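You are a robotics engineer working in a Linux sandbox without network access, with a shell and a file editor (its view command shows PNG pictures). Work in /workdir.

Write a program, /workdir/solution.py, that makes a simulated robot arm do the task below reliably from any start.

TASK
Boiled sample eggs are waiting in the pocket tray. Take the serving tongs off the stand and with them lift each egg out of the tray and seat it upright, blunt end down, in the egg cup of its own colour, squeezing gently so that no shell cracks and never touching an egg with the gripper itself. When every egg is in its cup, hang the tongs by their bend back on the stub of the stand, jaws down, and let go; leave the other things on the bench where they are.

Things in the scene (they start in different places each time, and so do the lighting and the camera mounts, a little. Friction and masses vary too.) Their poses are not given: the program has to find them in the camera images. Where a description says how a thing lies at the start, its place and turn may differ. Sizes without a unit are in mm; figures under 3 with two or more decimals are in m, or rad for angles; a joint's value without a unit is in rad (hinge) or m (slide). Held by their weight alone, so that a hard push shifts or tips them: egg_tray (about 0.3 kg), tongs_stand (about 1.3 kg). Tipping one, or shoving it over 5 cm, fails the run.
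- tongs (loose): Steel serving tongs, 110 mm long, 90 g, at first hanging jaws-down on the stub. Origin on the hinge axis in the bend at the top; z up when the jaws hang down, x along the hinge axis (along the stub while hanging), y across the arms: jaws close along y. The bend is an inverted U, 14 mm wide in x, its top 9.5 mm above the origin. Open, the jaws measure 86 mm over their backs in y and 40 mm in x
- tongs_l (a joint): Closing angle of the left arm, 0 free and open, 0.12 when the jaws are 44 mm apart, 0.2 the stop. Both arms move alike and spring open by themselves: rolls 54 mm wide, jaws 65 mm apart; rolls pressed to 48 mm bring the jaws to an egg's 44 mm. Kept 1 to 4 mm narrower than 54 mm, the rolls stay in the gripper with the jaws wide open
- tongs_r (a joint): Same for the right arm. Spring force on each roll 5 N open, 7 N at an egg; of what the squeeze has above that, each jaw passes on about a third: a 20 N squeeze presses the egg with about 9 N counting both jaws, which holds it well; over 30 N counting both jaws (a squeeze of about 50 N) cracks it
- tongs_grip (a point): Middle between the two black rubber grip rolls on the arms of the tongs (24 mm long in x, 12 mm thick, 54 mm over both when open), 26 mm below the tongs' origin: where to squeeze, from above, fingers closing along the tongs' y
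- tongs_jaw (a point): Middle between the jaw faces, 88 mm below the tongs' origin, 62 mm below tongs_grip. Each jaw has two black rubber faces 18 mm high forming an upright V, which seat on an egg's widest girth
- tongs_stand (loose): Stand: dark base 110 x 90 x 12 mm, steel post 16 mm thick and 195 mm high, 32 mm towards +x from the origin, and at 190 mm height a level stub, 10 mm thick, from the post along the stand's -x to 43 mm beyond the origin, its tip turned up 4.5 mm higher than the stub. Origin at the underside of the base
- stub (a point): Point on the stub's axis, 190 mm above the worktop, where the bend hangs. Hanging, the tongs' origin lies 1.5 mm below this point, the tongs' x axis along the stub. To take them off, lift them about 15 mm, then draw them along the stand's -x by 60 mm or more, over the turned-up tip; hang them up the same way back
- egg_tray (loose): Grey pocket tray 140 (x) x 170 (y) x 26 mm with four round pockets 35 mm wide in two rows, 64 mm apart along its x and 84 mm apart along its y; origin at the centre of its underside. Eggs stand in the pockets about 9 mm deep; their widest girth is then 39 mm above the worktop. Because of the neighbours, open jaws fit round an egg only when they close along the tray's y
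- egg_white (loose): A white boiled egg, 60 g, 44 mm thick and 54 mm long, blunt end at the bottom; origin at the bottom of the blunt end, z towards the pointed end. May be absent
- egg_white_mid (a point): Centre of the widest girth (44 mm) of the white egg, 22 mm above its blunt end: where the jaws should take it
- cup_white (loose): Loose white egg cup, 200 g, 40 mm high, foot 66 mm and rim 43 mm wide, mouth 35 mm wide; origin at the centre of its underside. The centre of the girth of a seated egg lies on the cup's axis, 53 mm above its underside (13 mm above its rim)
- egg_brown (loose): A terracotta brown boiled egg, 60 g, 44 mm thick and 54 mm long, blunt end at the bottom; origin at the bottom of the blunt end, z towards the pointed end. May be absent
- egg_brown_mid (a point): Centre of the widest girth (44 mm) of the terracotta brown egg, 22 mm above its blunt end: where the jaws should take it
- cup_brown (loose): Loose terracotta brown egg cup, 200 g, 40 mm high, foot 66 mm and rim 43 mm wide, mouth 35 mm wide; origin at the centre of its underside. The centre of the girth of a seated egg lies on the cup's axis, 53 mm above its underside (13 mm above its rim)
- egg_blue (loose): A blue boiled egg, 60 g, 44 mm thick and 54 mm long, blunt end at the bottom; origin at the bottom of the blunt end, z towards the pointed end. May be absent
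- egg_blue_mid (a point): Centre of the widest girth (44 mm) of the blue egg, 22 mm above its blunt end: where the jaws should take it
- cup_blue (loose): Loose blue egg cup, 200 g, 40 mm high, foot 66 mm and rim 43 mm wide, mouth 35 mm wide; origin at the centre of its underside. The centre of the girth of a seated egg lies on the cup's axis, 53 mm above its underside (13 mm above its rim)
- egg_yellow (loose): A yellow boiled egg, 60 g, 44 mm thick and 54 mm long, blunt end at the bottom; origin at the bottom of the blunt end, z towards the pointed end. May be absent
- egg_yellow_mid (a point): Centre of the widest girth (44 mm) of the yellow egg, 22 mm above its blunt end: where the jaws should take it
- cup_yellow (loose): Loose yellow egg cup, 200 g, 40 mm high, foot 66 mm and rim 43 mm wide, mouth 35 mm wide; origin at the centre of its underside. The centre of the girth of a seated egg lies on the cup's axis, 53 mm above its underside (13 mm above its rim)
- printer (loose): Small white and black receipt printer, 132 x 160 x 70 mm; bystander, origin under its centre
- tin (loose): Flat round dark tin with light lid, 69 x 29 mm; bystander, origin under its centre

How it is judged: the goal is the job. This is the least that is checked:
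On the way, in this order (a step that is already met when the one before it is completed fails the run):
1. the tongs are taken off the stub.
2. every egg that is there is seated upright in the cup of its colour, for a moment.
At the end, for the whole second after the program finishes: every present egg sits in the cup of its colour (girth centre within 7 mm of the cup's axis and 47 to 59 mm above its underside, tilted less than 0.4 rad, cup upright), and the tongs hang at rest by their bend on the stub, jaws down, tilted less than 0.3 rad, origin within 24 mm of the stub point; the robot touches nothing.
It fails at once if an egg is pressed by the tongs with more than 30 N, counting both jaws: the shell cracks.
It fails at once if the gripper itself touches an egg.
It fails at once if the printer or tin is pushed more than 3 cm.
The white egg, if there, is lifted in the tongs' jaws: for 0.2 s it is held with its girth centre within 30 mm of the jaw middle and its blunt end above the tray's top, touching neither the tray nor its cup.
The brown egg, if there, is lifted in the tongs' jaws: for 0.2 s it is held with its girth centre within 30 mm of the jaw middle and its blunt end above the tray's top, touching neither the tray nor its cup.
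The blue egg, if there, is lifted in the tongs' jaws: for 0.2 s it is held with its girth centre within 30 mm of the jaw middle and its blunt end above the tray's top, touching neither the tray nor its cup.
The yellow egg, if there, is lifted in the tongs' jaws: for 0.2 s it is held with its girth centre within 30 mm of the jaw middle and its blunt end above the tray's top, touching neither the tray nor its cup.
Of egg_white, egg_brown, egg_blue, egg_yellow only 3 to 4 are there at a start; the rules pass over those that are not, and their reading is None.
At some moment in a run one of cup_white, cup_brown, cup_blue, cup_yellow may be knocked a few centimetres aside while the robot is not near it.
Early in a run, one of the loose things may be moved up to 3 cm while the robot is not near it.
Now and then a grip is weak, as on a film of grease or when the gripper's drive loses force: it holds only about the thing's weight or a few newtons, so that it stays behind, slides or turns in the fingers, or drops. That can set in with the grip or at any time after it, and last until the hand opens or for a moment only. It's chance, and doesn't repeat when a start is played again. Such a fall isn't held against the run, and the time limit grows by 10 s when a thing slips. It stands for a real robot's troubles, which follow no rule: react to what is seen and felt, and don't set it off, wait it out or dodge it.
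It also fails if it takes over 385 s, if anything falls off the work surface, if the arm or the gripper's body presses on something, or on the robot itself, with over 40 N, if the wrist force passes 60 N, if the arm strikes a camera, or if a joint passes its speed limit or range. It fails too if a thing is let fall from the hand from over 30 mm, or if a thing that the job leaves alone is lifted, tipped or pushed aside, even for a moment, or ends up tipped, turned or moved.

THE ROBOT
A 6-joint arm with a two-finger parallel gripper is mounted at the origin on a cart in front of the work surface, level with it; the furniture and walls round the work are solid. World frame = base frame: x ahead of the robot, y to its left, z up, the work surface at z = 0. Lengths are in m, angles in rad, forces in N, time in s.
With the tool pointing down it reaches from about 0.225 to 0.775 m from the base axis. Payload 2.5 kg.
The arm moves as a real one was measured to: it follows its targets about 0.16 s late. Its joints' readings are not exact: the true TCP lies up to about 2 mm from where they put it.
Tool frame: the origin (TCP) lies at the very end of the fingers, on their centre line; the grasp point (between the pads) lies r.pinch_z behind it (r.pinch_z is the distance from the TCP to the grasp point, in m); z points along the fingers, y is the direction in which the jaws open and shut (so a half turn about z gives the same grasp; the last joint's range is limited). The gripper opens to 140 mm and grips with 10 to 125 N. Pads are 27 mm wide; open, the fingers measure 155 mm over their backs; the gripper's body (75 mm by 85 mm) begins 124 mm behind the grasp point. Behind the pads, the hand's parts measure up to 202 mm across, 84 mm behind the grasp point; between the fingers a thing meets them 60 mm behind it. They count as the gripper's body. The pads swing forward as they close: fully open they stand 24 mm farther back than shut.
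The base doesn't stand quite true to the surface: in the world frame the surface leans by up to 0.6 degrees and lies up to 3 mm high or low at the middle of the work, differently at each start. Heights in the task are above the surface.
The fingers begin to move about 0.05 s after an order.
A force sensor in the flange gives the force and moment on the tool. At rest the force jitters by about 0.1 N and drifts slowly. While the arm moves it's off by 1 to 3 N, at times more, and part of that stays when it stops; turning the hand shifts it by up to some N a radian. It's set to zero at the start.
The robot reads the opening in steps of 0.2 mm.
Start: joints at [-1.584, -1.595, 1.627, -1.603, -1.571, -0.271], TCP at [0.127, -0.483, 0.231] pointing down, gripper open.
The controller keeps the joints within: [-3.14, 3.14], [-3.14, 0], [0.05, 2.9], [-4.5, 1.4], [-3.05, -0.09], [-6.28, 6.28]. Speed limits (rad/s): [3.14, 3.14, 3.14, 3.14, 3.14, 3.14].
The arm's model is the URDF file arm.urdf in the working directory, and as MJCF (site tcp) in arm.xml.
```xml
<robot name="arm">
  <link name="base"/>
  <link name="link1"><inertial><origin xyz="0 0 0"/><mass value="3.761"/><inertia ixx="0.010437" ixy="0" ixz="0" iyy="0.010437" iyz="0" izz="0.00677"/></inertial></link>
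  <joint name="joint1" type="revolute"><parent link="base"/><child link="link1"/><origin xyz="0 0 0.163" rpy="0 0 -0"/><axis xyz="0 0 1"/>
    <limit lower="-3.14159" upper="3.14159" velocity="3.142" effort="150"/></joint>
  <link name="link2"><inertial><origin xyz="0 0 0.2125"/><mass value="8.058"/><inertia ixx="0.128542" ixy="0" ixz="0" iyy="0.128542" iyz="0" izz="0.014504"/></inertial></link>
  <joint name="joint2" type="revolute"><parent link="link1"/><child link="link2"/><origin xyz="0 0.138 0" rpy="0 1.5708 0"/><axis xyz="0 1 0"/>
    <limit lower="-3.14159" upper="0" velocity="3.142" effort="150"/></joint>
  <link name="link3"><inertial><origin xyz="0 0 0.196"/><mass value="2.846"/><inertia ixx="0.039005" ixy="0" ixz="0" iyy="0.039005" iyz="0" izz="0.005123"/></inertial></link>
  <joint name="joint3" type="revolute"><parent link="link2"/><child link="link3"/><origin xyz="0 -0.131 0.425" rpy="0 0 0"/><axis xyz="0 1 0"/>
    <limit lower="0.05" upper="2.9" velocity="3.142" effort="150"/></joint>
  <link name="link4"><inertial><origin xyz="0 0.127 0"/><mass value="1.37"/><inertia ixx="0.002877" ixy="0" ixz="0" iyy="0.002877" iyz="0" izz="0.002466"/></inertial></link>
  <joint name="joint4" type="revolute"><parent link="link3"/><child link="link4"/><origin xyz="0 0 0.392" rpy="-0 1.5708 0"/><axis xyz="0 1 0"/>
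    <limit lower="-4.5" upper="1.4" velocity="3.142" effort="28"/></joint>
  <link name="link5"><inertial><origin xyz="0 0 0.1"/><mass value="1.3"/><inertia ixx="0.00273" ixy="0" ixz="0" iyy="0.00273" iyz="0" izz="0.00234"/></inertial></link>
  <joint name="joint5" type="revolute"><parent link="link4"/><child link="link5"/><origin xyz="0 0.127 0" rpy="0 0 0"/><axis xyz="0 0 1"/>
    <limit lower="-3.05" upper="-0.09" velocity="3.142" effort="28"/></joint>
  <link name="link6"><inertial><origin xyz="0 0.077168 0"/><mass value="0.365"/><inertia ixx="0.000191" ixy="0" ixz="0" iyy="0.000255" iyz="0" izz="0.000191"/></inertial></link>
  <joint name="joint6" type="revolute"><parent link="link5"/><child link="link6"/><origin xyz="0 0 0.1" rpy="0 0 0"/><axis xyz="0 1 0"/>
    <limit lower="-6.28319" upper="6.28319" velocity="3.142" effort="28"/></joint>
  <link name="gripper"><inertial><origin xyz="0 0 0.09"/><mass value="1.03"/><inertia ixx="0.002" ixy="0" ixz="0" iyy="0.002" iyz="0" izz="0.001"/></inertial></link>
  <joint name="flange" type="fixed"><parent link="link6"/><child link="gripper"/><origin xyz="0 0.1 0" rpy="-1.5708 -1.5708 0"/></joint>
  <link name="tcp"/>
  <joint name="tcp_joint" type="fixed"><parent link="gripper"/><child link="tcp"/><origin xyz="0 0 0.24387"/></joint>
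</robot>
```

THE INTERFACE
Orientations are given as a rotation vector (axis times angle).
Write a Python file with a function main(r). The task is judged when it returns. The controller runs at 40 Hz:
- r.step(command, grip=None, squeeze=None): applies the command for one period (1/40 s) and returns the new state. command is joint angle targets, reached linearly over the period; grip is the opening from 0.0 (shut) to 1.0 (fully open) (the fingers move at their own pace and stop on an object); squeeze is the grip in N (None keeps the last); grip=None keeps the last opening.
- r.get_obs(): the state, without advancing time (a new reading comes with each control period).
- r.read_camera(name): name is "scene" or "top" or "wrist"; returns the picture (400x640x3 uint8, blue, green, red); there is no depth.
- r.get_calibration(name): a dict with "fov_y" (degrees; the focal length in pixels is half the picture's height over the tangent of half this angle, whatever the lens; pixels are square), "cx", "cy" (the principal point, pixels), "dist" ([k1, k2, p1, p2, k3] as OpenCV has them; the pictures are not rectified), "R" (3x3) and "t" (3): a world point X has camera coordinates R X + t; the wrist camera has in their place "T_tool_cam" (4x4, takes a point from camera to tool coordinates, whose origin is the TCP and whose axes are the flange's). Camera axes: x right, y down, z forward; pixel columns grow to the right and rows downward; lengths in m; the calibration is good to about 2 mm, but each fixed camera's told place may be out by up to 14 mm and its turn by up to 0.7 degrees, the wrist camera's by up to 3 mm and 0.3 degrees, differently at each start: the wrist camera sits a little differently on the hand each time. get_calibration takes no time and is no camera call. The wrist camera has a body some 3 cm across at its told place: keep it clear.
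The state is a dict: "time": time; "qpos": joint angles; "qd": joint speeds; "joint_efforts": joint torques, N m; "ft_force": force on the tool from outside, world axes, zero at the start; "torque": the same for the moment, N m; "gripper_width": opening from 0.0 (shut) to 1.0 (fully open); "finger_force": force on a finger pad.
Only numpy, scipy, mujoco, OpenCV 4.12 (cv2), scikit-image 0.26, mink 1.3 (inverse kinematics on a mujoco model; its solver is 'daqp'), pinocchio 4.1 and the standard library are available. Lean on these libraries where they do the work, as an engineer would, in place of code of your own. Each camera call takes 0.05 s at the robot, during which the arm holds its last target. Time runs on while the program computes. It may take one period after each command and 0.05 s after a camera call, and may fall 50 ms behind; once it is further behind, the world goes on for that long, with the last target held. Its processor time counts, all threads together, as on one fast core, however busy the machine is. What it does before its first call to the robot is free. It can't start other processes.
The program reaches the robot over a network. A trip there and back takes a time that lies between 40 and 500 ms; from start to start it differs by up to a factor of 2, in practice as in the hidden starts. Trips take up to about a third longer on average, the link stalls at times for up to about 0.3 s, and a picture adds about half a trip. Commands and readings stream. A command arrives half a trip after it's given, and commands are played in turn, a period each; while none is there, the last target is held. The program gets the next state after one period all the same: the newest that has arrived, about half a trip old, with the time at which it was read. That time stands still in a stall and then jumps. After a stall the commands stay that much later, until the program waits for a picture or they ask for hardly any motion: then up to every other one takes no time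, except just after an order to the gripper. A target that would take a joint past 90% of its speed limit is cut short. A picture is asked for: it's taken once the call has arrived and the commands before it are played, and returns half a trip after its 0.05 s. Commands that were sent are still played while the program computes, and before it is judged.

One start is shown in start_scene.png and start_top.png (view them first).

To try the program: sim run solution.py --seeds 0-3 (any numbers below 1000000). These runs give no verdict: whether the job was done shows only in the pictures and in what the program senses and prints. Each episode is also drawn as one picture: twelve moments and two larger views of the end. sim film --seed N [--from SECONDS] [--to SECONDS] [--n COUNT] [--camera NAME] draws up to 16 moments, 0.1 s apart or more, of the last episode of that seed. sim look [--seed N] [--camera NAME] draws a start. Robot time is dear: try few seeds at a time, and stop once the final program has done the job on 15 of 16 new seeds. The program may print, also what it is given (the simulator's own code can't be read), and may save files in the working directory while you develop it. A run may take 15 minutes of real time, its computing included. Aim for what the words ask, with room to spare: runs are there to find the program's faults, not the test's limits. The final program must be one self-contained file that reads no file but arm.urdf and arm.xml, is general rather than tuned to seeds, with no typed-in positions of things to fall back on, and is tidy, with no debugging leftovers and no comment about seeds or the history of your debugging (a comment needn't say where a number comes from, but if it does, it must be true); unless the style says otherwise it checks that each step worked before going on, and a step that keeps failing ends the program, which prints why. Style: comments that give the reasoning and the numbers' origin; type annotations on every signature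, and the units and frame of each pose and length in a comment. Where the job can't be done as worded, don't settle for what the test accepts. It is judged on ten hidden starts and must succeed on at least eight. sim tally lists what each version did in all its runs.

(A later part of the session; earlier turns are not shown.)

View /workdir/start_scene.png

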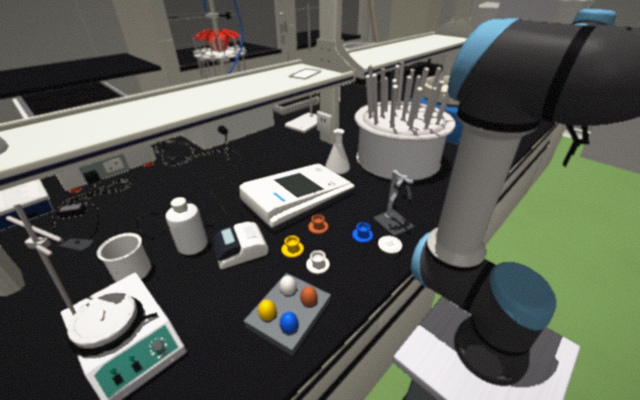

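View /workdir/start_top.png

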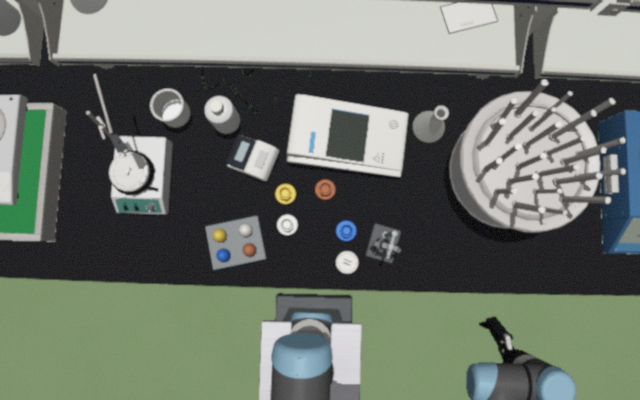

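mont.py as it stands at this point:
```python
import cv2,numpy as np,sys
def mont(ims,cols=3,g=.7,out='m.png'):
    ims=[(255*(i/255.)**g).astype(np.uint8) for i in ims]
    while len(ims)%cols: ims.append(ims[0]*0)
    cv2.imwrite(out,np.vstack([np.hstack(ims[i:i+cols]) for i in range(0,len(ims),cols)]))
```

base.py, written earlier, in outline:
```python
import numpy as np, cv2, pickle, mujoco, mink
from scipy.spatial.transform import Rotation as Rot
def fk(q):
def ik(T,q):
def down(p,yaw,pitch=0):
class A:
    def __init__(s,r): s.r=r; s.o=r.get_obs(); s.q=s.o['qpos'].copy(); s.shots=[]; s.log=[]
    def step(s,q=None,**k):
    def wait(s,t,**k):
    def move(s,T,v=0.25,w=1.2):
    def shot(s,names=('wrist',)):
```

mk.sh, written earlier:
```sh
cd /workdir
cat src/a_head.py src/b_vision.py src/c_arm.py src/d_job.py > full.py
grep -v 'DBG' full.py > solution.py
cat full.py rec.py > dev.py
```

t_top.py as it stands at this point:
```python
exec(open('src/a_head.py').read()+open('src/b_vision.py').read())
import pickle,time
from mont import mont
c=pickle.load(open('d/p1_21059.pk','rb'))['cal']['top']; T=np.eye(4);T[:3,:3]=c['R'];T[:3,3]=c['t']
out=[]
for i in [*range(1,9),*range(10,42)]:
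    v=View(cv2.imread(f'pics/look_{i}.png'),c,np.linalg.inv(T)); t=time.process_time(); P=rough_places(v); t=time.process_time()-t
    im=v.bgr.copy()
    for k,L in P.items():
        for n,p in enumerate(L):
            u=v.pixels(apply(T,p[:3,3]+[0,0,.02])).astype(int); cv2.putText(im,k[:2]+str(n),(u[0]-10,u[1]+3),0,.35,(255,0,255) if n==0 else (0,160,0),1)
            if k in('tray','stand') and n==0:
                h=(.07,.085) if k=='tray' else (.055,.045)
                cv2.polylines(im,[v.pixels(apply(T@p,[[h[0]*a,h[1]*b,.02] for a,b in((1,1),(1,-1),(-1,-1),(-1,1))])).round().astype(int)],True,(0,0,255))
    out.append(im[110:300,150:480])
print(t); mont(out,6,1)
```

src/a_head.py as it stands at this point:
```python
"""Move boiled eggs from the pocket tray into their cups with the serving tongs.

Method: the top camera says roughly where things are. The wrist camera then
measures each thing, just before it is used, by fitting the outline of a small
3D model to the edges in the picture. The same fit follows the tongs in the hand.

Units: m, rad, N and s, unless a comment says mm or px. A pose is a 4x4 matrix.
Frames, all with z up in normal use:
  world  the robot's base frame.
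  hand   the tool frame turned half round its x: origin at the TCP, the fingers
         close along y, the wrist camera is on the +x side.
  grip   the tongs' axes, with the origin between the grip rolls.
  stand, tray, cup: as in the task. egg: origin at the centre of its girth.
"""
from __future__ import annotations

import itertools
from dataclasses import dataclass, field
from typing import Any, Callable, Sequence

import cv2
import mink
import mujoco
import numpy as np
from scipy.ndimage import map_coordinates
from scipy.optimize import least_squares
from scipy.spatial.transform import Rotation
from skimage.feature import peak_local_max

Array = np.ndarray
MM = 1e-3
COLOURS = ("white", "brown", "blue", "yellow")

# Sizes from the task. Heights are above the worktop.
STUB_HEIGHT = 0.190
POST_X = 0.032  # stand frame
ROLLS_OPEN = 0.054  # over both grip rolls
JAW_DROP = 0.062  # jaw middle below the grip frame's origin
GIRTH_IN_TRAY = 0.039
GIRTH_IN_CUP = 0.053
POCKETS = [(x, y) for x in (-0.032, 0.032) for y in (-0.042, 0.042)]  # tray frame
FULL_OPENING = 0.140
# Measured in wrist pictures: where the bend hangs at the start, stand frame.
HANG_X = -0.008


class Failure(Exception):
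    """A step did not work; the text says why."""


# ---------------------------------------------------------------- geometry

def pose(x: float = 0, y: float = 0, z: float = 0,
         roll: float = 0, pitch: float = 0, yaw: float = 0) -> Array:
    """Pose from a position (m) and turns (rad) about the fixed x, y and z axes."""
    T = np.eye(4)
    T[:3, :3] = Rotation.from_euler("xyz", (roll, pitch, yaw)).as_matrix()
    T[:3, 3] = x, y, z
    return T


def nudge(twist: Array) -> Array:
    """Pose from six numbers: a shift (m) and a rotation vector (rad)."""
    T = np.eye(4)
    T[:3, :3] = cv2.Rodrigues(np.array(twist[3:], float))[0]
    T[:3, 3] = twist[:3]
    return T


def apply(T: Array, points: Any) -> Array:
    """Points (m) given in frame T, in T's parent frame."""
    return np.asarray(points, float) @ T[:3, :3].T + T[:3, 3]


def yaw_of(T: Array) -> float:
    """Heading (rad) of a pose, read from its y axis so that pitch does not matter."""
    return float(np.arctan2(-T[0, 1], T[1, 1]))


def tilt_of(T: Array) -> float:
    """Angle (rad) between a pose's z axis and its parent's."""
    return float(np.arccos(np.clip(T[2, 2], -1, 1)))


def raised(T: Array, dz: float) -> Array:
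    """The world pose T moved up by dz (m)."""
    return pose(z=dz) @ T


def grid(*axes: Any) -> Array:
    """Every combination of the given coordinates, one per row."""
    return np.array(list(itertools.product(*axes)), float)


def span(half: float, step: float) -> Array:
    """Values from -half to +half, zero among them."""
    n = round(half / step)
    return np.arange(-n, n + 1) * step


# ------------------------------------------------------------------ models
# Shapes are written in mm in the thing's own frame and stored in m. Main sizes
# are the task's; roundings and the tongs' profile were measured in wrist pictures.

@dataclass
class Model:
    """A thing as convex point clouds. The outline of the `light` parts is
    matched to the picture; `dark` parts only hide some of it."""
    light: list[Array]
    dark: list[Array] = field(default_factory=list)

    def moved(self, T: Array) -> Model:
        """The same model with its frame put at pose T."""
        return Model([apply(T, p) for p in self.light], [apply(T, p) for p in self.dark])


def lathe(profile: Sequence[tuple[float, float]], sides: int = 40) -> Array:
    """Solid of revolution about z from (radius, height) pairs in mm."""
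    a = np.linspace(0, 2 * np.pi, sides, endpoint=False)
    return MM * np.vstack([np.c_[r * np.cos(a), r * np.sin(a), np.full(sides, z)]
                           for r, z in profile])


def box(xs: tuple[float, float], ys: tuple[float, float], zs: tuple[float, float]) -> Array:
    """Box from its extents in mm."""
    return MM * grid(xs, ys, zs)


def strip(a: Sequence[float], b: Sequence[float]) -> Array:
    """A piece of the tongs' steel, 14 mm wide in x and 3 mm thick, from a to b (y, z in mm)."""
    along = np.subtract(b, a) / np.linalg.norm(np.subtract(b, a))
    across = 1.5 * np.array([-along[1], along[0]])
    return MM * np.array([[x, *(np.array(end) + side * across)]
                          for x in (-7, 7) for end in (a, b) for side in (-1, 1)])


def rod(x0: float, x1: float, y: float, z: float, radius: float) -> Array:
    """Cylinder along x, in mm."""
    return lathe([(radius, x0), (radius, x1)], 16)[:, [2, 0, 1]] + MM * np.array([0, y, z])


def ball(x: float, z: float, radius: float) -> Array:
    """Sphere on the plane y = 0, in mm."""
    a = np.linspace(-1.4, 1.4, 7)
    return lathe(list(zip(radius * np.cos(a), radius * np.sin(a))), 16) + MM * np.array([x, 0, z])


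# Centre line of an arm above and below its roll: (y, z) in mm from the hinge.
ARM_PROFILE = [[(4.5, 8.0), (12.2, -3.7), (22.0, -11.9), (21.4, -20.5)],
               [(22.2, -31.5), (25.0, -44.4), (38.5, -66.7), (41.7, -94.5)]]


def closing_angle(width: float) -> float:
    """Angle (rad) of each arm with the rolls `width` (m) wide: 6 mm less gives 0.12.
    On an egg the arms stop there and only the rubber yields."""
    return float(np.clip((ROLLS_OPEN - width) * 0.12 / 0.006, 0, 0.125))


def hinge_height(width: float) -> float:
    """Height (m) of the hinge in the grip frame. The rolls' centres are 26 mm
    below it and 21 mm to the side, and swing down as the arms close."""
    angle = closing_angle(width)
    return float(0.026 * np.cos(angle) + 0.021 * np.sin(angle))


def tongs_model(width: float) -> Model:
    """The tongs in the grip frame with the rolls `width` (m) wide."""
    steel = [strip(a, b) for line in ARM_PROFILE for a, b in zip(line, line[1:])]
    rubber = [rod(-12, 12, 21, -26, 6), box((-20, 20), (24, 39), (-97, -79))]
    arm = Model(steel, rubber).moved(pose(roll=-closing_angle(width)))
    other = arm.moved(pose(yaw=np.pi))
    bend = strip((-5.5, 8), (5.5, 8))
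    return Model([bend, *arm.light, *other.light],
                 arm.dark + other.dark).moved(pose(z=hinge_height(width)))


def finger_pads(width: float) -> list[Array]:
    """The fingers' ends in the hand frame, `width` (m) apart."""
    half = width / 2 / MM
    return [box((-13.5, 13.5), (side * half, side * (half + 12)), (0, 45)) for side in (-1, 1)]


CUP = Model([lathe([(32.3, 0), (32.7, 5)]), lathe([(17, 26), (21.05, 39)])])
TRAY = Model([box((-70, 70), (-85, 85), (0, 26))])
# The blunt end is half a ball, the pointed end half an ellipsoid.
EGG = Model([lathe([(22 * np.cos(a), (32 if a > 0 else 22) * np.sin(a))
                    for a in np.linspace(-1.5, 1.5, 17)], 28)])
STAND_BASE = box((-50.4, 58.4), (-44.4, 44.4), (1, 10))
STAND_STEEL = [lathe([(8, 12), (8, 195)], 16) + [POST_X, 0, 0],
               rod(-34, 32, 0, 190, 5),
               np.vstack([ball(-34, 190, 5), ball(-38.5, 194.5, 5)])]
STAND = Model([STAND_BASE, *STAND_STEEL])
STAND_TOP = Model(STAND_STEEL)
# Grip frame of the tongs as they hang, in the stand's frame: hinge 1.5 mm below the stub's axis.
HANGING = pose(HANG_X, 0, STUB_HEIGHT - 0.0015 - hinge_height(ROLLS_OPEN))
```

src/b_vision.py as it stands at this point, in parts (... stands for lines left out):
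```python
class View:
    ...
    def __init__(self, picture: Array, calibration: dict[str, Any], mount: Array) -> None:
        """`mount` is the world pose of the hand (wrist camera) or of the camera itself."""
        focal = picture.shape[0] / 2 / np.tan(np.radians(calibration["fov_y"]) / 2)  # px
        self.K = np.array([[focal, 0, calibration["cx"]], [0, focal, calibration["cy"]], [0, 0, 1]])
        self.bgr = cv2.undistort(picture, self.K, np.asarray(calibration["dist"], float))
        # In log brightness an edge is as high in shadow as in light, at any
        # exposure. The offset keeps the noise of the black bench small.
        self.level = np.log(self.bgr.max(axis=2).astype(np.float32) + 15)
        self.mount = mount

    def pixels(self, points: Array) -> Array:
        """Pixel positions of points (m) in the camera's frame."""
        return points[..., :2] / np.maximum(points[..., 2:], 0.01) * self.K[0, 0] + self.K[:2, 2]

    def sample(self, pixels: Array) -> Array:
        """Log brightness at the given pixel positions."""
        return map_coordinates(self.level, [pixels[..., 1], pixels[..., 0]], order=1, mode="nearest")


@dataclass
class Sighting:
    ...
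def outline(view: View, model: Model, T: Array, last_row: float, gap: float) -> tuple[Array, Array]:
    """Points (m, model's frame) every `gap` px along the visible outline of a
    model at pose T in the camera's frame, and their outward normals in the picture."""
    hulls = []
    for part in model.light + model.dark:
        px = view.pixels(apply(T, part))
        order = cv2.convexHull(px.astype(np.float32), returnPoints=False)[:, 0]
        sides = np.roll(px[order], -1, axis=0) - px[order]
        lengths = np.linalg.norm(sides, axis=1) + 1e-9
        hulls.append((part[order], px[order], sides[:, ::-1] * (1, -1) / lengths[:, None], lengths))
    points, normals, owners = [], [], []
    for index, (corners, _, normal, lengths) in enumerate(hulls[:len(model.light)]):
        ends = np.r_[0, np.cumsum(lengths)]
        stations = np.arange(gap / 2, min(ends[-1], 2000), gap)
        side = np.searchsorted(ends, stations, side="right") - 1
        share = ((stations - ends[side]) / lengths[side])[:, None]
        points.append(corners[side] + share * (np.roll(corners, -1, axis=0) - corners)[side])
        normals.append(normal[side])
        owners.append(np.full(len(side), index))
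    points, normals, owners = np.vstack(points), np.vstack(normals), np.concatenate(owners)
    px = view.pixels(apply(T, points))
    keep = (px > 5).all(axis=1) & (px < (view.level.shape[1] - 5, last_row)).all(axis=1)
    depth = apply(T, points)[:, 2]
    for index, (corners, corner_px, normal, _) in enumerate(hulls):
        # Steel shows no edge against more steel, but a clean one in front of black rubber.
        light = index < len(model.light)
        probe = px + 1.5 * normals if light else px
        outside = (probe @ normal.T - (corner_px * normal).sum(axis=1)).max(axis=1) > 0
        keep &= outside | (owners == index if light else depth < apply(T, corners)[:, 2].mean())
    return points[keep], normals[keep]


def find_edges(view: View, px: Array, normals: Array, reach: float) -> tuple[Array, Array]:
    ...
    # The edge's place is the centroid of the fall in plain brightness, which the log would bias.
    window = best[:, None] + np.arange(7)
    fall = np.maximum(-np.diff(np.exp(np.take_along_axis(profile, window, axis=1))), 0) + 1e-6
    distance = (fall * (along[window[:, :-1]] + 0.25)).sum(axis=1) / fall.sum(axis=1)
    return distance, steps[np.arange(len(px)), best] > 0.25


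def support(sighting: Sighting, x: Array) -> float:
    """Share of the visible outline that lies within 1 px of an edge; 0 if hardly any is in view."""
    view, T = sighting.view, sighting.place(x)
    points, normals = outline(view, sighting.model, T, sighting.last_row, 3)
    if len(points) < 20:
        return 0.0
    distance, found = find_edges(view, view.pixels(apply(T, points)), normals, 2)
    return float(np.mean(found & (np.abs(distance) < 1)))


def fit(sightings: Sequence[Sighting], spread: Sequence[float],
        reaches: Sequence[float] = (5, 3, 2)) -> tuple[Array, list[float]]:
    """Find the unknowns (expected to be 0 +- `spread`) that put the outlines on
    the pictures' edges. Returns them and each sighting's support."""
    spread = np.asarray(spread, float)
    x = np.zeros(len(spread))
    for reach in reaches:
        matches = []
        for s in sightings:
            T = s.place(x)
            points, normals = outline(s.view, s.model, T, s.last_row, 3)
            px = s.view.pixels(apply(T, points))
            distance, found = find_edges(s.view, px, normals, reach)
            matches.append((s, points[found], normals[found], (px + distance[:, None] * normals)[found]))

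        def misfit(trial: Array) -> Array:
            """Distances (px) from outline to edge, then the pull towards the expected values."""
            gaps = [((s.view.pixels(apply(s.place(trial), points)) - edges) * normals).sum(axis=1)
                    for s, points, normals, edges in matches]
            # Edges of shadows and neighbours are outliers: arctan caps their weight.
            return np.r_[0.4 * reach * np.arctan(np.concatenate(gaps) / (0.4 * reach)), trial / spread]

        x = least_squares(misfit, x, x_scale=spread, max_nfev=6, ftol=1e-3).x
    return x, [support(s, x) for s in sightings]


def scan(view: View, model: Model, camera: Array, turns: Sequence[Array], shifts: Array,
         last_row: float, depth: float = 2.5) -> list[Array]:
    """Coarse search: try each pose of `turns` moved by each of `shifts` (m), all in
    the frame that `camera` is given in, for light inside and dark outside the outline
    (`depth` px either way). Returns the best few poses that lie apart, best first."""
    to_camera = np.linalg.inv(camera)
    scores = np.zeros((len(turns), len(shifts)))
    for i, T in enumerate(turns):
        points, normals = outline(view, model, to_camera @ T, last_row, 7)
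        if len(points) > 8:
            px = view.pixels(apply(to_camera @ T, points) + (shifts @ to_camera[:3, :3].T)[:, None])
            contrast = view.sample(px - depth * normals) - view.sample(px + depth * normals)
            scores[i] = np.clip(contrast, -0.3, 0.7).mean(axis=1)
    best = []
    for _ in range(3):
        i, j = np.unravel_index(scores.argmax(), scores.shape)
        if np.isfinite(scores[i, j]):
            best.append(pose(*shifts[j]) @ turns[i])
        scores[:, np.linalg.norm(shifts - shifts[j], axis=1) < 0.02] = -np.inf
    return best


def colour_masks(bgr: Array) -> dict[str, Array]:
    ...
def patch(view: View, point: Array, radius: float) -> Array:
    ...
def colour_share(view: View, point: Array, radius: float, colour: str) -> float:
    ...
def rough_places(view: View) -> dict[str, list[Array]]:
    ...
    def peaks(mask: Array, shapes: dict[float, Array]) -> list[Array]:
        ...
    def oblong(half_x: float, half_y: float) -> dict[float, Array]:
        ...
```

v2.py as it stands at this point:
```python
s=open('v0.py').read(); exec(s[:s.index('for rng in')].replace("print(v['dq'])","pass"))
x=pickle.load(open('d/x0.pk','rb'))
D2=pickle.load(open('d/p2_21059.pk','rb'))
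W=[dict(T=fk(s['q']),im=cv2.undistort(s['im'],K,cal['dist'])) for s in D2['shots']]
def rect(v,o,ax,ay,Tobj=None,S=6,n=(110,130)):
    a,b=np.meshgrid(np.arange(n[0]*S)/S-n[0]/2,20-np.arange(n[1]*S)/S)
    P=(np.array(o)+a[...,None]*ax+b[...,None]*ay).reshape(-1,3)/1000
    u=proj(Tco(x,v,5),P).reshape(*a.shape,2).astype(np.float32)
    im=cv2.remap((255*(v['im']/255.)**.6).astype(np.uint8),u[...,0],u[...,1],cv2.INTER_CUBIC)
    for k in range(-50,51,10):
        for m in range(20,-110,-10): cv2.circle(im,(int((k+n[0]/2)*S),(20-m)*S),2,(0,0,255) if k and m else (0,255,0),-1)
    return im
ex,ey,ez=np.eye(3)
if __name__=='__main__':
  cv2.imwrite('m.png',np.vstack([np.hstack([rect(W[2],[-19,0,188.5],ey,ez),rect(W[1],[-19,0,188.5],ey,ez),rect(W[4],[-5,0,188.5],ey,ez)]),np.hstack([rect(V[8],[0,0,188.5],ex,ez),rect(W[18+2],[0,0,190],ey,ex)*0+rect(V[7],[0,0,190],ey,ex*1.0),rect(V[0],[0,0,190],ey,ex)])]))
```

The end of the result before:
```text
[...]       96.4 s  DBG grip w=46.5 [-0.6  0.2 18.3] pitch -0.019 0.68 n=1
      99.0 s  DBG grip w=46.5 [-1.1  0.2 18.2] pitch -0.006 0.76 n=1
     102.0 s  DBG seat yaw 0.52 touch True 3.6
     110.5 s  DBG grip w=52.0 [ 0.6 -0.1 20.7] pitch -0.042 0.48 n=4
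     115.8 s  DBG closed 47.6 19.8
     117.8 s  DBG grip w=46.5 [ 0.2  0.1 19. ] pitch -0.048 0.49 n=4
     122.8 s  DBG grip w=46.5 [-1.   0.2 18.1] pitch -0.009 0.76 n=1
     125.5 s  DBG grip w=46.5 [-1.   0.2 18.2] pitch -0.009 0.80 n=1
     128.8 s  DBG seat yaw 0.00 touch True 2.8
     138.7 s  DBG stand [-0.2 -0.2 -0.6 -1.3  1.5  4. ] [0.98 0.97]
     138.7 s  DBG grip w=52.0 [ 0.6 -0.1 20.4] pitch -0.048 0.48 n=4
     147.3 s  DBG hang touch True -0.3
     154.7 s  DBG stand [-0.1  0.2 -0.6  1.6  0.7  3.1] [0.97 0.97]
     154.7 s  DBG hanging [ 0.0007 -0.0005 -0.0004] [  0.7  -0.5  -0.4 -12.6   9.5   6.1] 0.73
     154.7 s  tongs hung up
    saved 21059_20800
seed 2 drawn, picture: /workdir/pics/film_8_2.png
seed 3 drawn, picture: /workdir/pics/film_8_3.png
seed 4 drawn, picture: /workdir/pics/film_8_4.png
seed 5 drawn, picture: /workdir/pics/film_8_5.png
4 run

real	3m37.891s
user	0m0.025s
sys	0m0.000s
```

```bash
cd /workdir; cat > rp.py <<'E'
import pickle,glob,sys,time
exec(open('full.py').read())
from mont import mont
np.set_printoptions(precision=3,suppress=True,linewidth=170)
class Fake:
    pinch_z=.0188
    def __init__(s,D): s.D=D
    def get_obs(s): return dict(time=0,qpos=s.D['log'][0,1:7],gripper_width=1,finger_force=0)
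    def get_calibration(s,n): return s.D['cal'][n]
def load(k):
    D=pickle.load(open(glob.glob(f'd/r_*_{k}.pk')[0],'rb')); j=Job(Fake(D)); j.eye,j.bench,j.places=D['eye'],D['bench'],dict(D['places']); V=[]
    for s in D['shots']:
        if s['n']!='wrist': continue
        L=D['log'][min(s['i'],len(D['log'])-1)]; v=View(s['im'],j.wrist,j.arm.forward(L[1:7])); v.t=L[0]; v.w=L[16]/1000; v.ff=L[17]; V.append(v)
    return D,j,V
def draw(v,model,T,S=3,h=65,c=None,txt=''):
    p,n=outline(v,model,T,395,1.5); px=v.pixels(apply(T,p)); c=(px.min(0)+px.max(0))/2 if c is None else c
    A=np.array([[S,0,-S*(c[0]-h)],[0,S,-S*(c[1]-h)]],float); im=cv2.warpAffine(v.bgr,A,(2*h*S,2*h*S),flags=cv2.INTER_CUBIC)
    for u in px: cv2.circle(im,tuple((A@[*u,1]).round().astype(int)),1,(255,0,255),-1)
    cv2.putText(im,txt,(3,15),0,.5,(0,0,255),1)
    return im
E
cat > t.py <<'E'
exec(open('rp.py').read())
D,j,V=load(20663); L=D['log']; print(L[-60:][:,[0,13,14,15,16,17,18]][::2])
out=[]
for k,ts in ((20800,(40.7,44.1,51.7,58.7,66.8,85.4,138.7)),(20814,(38.2,44.8,51.5,57.5)),(20565,(38.1,45,119.9)),(20782,(59.3,))):
    D,j,V=load(k)
    for t in ts:
        v=min(V,key=lambda v:abs(v.t-t)); m=tongs_model(v.w); m.dark+=[p-j.grip[:3,3] for p in finger_pads(v.w)]
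        out.append(draw(v,m,np.linalg.inv(j.eye)@j.grip,c=(292,245),txt=f'{k} {t}'))
mont(out,5,.6)
E
python t.py
```

View /workdir/m.png

```text
[[39.717  4.331 -1.709  0.184 79.947  0.    58.   ]
 [39.767  4.385 -1.203  0.535 79.947  0.    58.   ]
 [39.883  4.003 -1.276  0.222 79.947  0.    58.   ]
 [39.933  4.254 -1.415  0.427 79.947  0.    58.   ]
 [39.992  4.177 -1.658  0.294 79.947  0.    58.   ]
 [40.042  4.188 -1.324  0.323 76.734  0.    58.   ]
 [40.092  4.502 -1.387  0.365 71.064  0.    58.   ]
 [40.1    4.227 -1.326  0.297 69.174  0.    58.   ]
 [40.15   4.206 -1.33   0.031 60.48   0.    58.   ]
 [40.192  4.07  -1.541  0.131 58.212  0.    58.   ]
 [40.192  4.07  -1.541  0.131 58.212  0.    58.   ]
 [40.358  3.929 -1.148  0.113 58.023  0.    57.538]
 [40.408  3.983 -1.289  0.182 58.023  0.    56.615]
 [40.442  4.403 -1.338  0.443 58.023  0.    55.692]
 [40.492  4.413 -1.561  0.117 58.023  0.    54.769]
 [40.542  4.027 -1.398  0.361 58.023  0.    53.846]
 [40.583  4.038 -1.575  0.376 58.023  0.    52.923]
 [40.633  4.327 -1.507  0.346 58.023  0.    52.   ]
 [40.683  4.351 -1.462  0.204 58.023  0.    52.   ]
 [40.733  4.156 -1.36   0.103 58.023  0.    52.   ]
 [40.767  4.301 -1.326  0.461 58.023  0.    52.   ]
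 [40.817  4.274 -1.384  0.361 57.645  0.    52.   ]
 [40.867  4.095 -1.533  0.401 56.889  0.942 52.   ]
 [40.9    4.464 -1.336  0.567 56.322  2.367 52.   ]
 [40.908  4.465 -1.507 -0.224 56.133  2.371 52.   ]
 [40.958  4.626 -1.346 -0.479 55.188  2.463 52.   ]
 [41.008  4.313 -1.426 -0.448 54.243  2.539 52.   ]
 [41.058  4.455 -1.05  -0.559 53.298  2.61  52.   ]
 [41.167  4.147 -1.147 -0.824 52.164  2.868 52.   ]
 [41.217  4.379 -1.331 -0.4   52.164  2.871 52.   ]]
```

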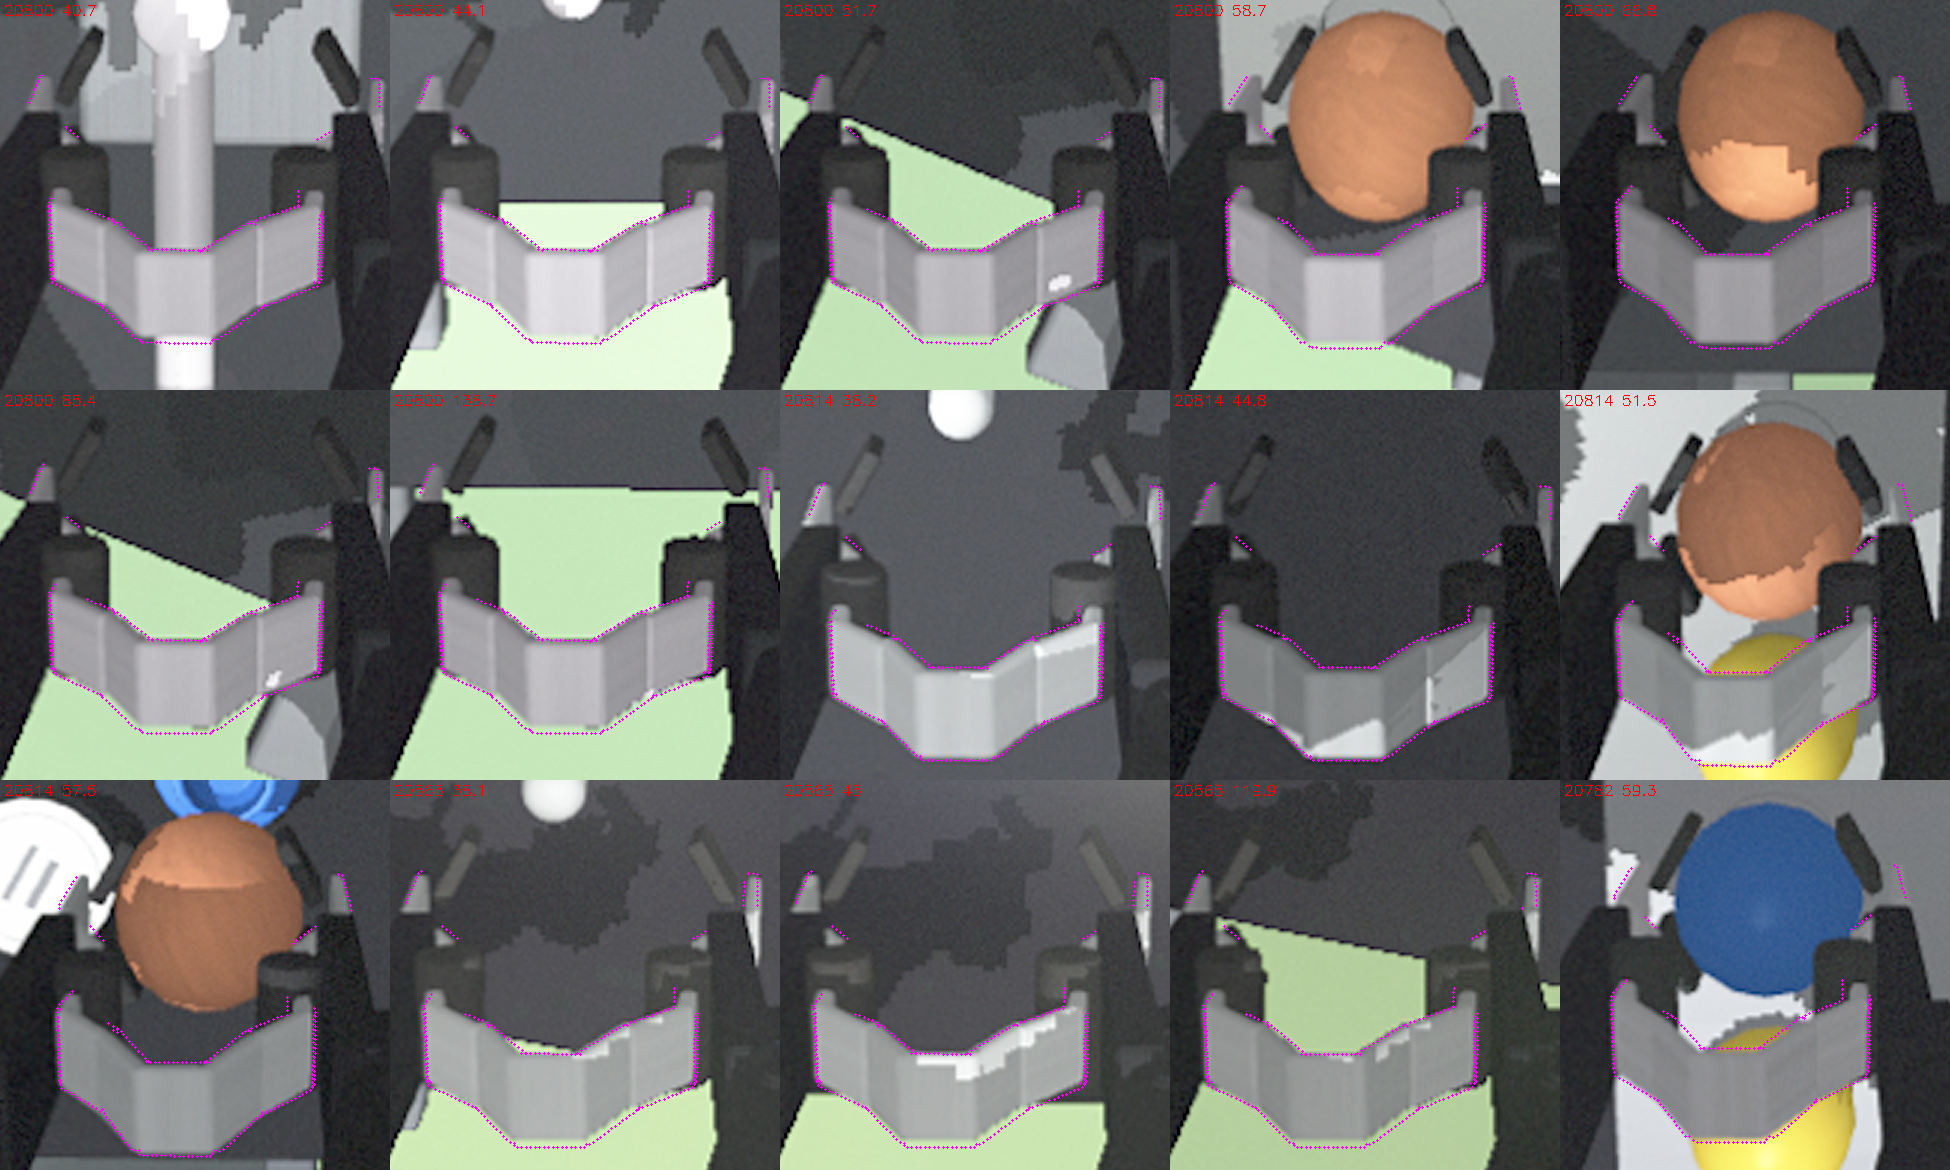

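```bash
cd /workdir; python - <<'E'
s=open('src/a_head.py').read()
a=s.index("@dataclass\nclass Model"); b=s.index("def lathe")
s=s[:a]+'''@dataclass
class Model:
    """A thing as convex point clouds. The outline of the `light` and `dark` parts is
    matched to the picture; `blinds` only hide what lies behind them. A thing
    `on_black` is known to be lighter than its background."""
    light: list[Array]
    dark: list[Array] = field(default_factory=list)
    blinds: list[Array] = field(default_factory=list)
    on_black: bool = True

    def moved(self, T: Array) -> Model:
        """The same model with its frame put at pose T."""
        return Model(*([apply(T, p) for p in parts] for parts in (self.light, self.dark, self.blinds)),
                     self.on_black)

    def behind(self, blinds: list[Array]) -> Model:
        """The same model with more parts (m, in its frame) that may hide it."""
        return replace(self, blinds=self.blinds + blinds)


'''+s[b:]
s=s.replace("dataclass, field","dataclass, field, replace")
a=s.index("def tongs_model"); b=s.index("def finger_pads")
s=s[:a]+'''def tongs_model(width: float) -> Model:
    """The tongs in the grip frame with the rolls `width` (m) wide."""
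    steel = [strip(a, b) for line in ARM_PROFILE for a, b in zip(line, line[1:])]
    # The two faces of a jaw's V stand upright when the arm is closed by 0.12 rad.
    faces = [apply(pose(roll=0.12) @ pose(side * G[0] * MM, G[1] * MM, G[2] * MM, yaw=-side * G[3] / 100),
                   box((-G[4], G[4]), (-G[5], G[5]), (-9, 9))) for side in (-1, 1)]
    arm = Model(steel, faces, [rod(-12, 12, 21, -26, 6)]).moved(pose(roll=-closing_angle(width)))
    other = arm.moved(pose(yaw=np.pi))
    return Model([strip((-G[6], G[7]), (G[6], G[7])), *arm.light, *other.light], arm.dark + other.dark,
                 arm.blinds + other.blinds, on_black=False).moved(pose(z=hinge_height(width)))


G = [12.5, 20.5, -91, 55, 8, 2, 5.5, 8, 7, 1.5]
'''+s[b:]
s=s.replace("across = 1.5 *","across = G[9] *").replace("for x in (-7, 7) for end","for x in (-G[8], G[8]) for end")
open('src/a_head.py','w').write(s)

s=open('src/b_vision.py').read()
s=s.replace('''        self.level = np.log(self.bgr.max(axis=2).astype(np.float32) + 15)
''','''        self.levels = np.log(self.bgr.astype(np.float32) + 15)
        self.level = self.levels.max(axis=2)
''')
a=s.index("    def sample("); b=s.index("@dataclass\nclass Sighting")
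s=s[:a]+'''    def sample(self, pixels: Array, grey: bool) -> Array:
        """Log brightness at a 2D array of pixel positions: one channel if `grey`, else three."""
        values = cv2.remap(self.level if grey else self.levels, pixels.astype(np.float32), None,
                           cv2.INTER_LINEAR, borderMode=cv2.BORDER_REPLICATE)
        return values.reshape(*pixels.shape[:2], -1)


'''+s[b:]
s=s.replace("for part in model.light + model.dark:","for part in model.light + model.dark + model.blinds:")
s=s.replace("    points, normals, owners = [], [], []\n","    points, normals, owners = [], [], []\n    lights, matched = len(model.light), len(model.light) + len(model.dark)\n").replace("hulls[:len(model.light)]","hulls[:matched]")
a=s.index("        # Steel shows no edge"); b=s.index("def support")
s=s[:a]+'''        # There is no edge between two parts of one material; otherwise the nearer part shows its edge.
        alike = (index < matched) & ((owners < lights) == (index < lights))
        probe = px + 1.5 * normals * alike[:, None]
        outside = (probe @ normal.T - (corner_px * normal).sum(axis=1)).max(axis=1) > 0
        keep &= outside | (owners == index) | (~alike & (depth < apply(T, corners)[:, 2].mean()))
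    return points[keep], normals[keep]


def contrast(inside: Array, outside: Array, on_black: bool) -> Array:
    """How much two samples differ: by the fall in brightness, or by any change of colour."""
    return (inside - outside)[..., 0] if on_black else np.abs(inside - outside).max(axis=-1)


def find_edges(view: View, px: Array, normals: Array, reach: float, on_black: bool) -> tuple[Array, Array]:
    """Look along each normal, up to `reach` px either way, for an edge. Returns
    the distances (px) and which of the points have one."""
    if not len(px):
        return np.zeros(0), np.zeros(0, bool)
    along = span(reach + 1.5, 0.5)
    profile = view.sample(px[:, None] + along[:, None] * normals[:, None], on_black)
    steps = contrast(profile[:, 1:-5], profile[:, 5:-1], on_black)
    best = (steps * (1 - 0.4 * (along[3:-3] / reach) ** 2)).argmax(axis=1)
    # The edge's place is the centroid of the change in plain brightness, which the log would bias.
    window = best[:, None] + np.arange(7)
    plain = np.exp(np.take_along_axis(profile, window[..., None], axis=1))
    change = np.maximum(contrast(plain[:, :-1], plain[:, 1:], on_black), 0) + 1e-6
    distance = (change * (along[window[:, :-1]] + 0.25)).sum(axis=1) / change.sum(axis=1)
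    return distance, steps[np.arange(len(px)), best] > 0.25


'''+s[b:]
s=s.replace("normals, 2)\n","normals, 2, sighting.model.on_black)\n").replace("normals, reach)\n","normals, reach, s.model.on_black)\n")
s=s.replace('''            contrast = view.sample(px - depth * normals) - view.sample(px + depth * normals)
            scores[i] = np.clip(contrast, -0.3, 0.7).mean(axis=1)''','''            inside, outside = (view.sample(px + side * depth * normals, model.on_black) for side in (-1, 1))
            scores[i] = np.clip(contrast(inside, outside, model.on_black), -0.3, 0.7).mean(axis=1)''')
s=s.replace("last_row, 3)","last_row, 2)")
open('src/b_vision.py','w').write(s)
s=open('src/a_head.py').read().replace("from scipy.ndimage import map_coordinates\n",""); open('src/a_head.py','w').write(s)
E
sh mk.sh
cat > t_geo2.py <<'E'
exec(open('rp.py').read())
# dev outline that keeps vertex indices, so the shape itself can be fitted
def tie(model,pts):
    parts=model.light+model.dark; off=np.cumsum([0]+[len(p) for p in parts]); P=np.vstack(parts)
    I,J=np.array([(off[k]+a,off[k]+b) for k,p in enumerate(parts) for a in range(len(p)) for b in range(a)]).T
    d=P[J]-P[I]; t=np.clip(((pts[:,None]-P[I])*d).sum(2)/(d*d).sum(1),0,1); e=np.linalg.norm(pts[:,None]-P[I]-t[...,None]*d,axis=2); k=e.argmin(1)
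    return I[k],J[k],t[np.arange(len(k)),k][:,None]
def setg(g):
    global ARM_PROFILE,G
    ARM_PROFILE=g[:16].reshape(2,4,2).tolist(); G=list(g[16:26])
obs=[];grp=[]
for k in (20800,20814,20565,20782):
    D,j,V=load(k)
    for lo,hi in ((.051,.053),(.046,.0468)):
        vs=[v for v in V if lo<v.w<hi][1:][::2][:4]
        obs+=[(v,np.linalg.inv(j.eye)@pose(z=.0208),len(grp),v.w,[p-[0,0,.0208] for p in finger_pads(v.w)]) for v in vs]; grp.append([3,1,3,5,6,5])
    vs=[v for v in V if v.w>.07][-4:-2]; S=j.places['stand']
    obs+=[(v,j.to_camera(v)@S@HANGING,len(grp),.054,STAND_TOP.moved(np.linalg.inv(HANGING)).light) for v in vs]; grp.append([2,2,2,20,20,30])
import base
D1=pickle.load(open('d/p1_21059.pk','rb'));D2=pickle.load(open('d/p2_21059.pk','rb')); cal=D1['cal']['wrist']; HE=TOOL_TO_HAND@cal['T_tool_cam']@nudge(pickle.load(open('d/x0.pk','rb'))[:6])
for s in [D1['shots'][i] for i in (2,6,7,8,9,10)]+[D2['shots'][i] for i in (0,1,2,3,4)]:
    v=View(s['im'],cal,base.fk(s['q'])@TOOL_TO_HAND); C_=np.linalg.inv(v.mount@HE)@pose(.544,-.2033,0,yaw=-.067); tm=tongs_model(.054).moved(HANGING)
    x,_=fit([Sighting(v,Model(STAND.light,[],tm.light),lambda x:C_@nudge(x))],[.003]*3+[.01]*3)
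    obs.append((v,C_@nudge(x)@HANGING,len(grp),.054,STAND_TOP.moved(np.linalg.inv(HANGING)).light)); grp.append([.5,.5,.5,8,8,10])
sp=np.ravel(grp)*1.; g0=np.r_[np.ravel(ARM_PROFILE),G]; y=np.r_[g0,0*sp]; gs=np.r_[np.ones(16),2,2,3,10,2,1,1,1,.5,.5]
from scipy.sparse import lil_matrix
for reach in (4,3,2,2,2):
    setg(y[:26]); Ms=[]
    for v,T0,k,w,bl in obs:
        m=tongs_model(w).behind(bl); T=T0@nudge(y[26+6*k:32+6*k]/1000); p,n=outline(v,m,T,395,1.5); px=v.pixels(apply(T,p)); d,f=find_edges(v,px,n,reach,False)
        Ms.append((tie(m,p[f]),n[f],(px+d[:,None]*n)[f]))
    def res(y):
        setg(y[:26]); r=[]; cache={}
        for (v,T0,k,w,bl),((I,J,t),n,U) in zip(obs,Ms):
            w=round(w,4)
            if w not in cache: m=tongs_model(w); cache[w]=np.vstack(m.light+m.dark)
            P=cache[w]; r.append(((v.pixels(apply(T0@nudge(y[26+6*k:32+6*k]/1000),P[I]*(1-t)+P[J]*t))-U)*n).sum(1))
        return np.r_[.6*np.arctan(np.concatenate(r)/.6),(y[:26]-g0)/gs,y[26:]/sp]
    r=least_squares(res,y,max_nfev=5,diff_step=None,x_scale=np.r_[gs,sp]); y=r.x; print(r.cost,np.median(abs(r.fun)),len(r.fun))
setg(y[:26]); print(y[:16].round(1).tolist(),y[16:26].round(1).tolist()); print(y[26:].reshape(-1,6)[:12].round(1))
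mont([draw(v,tongs_model(w).behind(bl),T0@nudge(y[26+6*k:32+6*k]/1000)) for v,T0,k,w,bl in obs[::3]][:20],5,.6)
E
time python t_geo2.py
```

View /workdir/m.png

```text
1360.6991947138506 0.25512104873515656 16613
1099.0521856894857 0.232038594307223 16191
938.1623341944188 0.22697746375750172 16234
937.9516665911383 0.22716748893213595 16251
936.0107950318584 0.22704488613599375 16248
[3.4, 9.0, 12.0, -2.6, 22.3, -12.3, 22.2, -19.3, 22.7, -31.4, 25.3, -44.9, 39.1, -66.7, 41.9, -94.0] [12.0, 21.1, -88.1, 52.7, 7.6, 1.9, 6.1, 7.6, 6.7, 1.1]
[[  0.9  -0.1   1.4  -4.    2.8  -0.4]
 [ -0.4   0.1  -1.2  -5.7  -0.2  -0.1]
 [  0.1  -0.    0.2  -0.6   8.9   1.6]
 [  0.4   0.2   1.2  -4.4  -0.5   0.7]
 [ -0.3   0.3  -0.1  -3.6  -3.1   1.4]
 [  0.1  -0.2   0.6  -3.3   8.1   1.9]
 [  0.6   0.2   1.   -4.3  11.1   0.6]
 [ -0.1   0.3  -0.3  -5.    8.7  -0.3]
 [  0.    0.1   0.7   0.3   6.5   4.4]
 [  1.3  -0.4   2.5 -11.2  -6.1   2.1]
 [  0.3  -0.1   0.5 -14.   -9.4   1.2]
 [  0.2  -0.    0.2  -0.2   5.4   0.7]]

real	0m27.013s
user	0m44.483s
sys	0m0.784s
```

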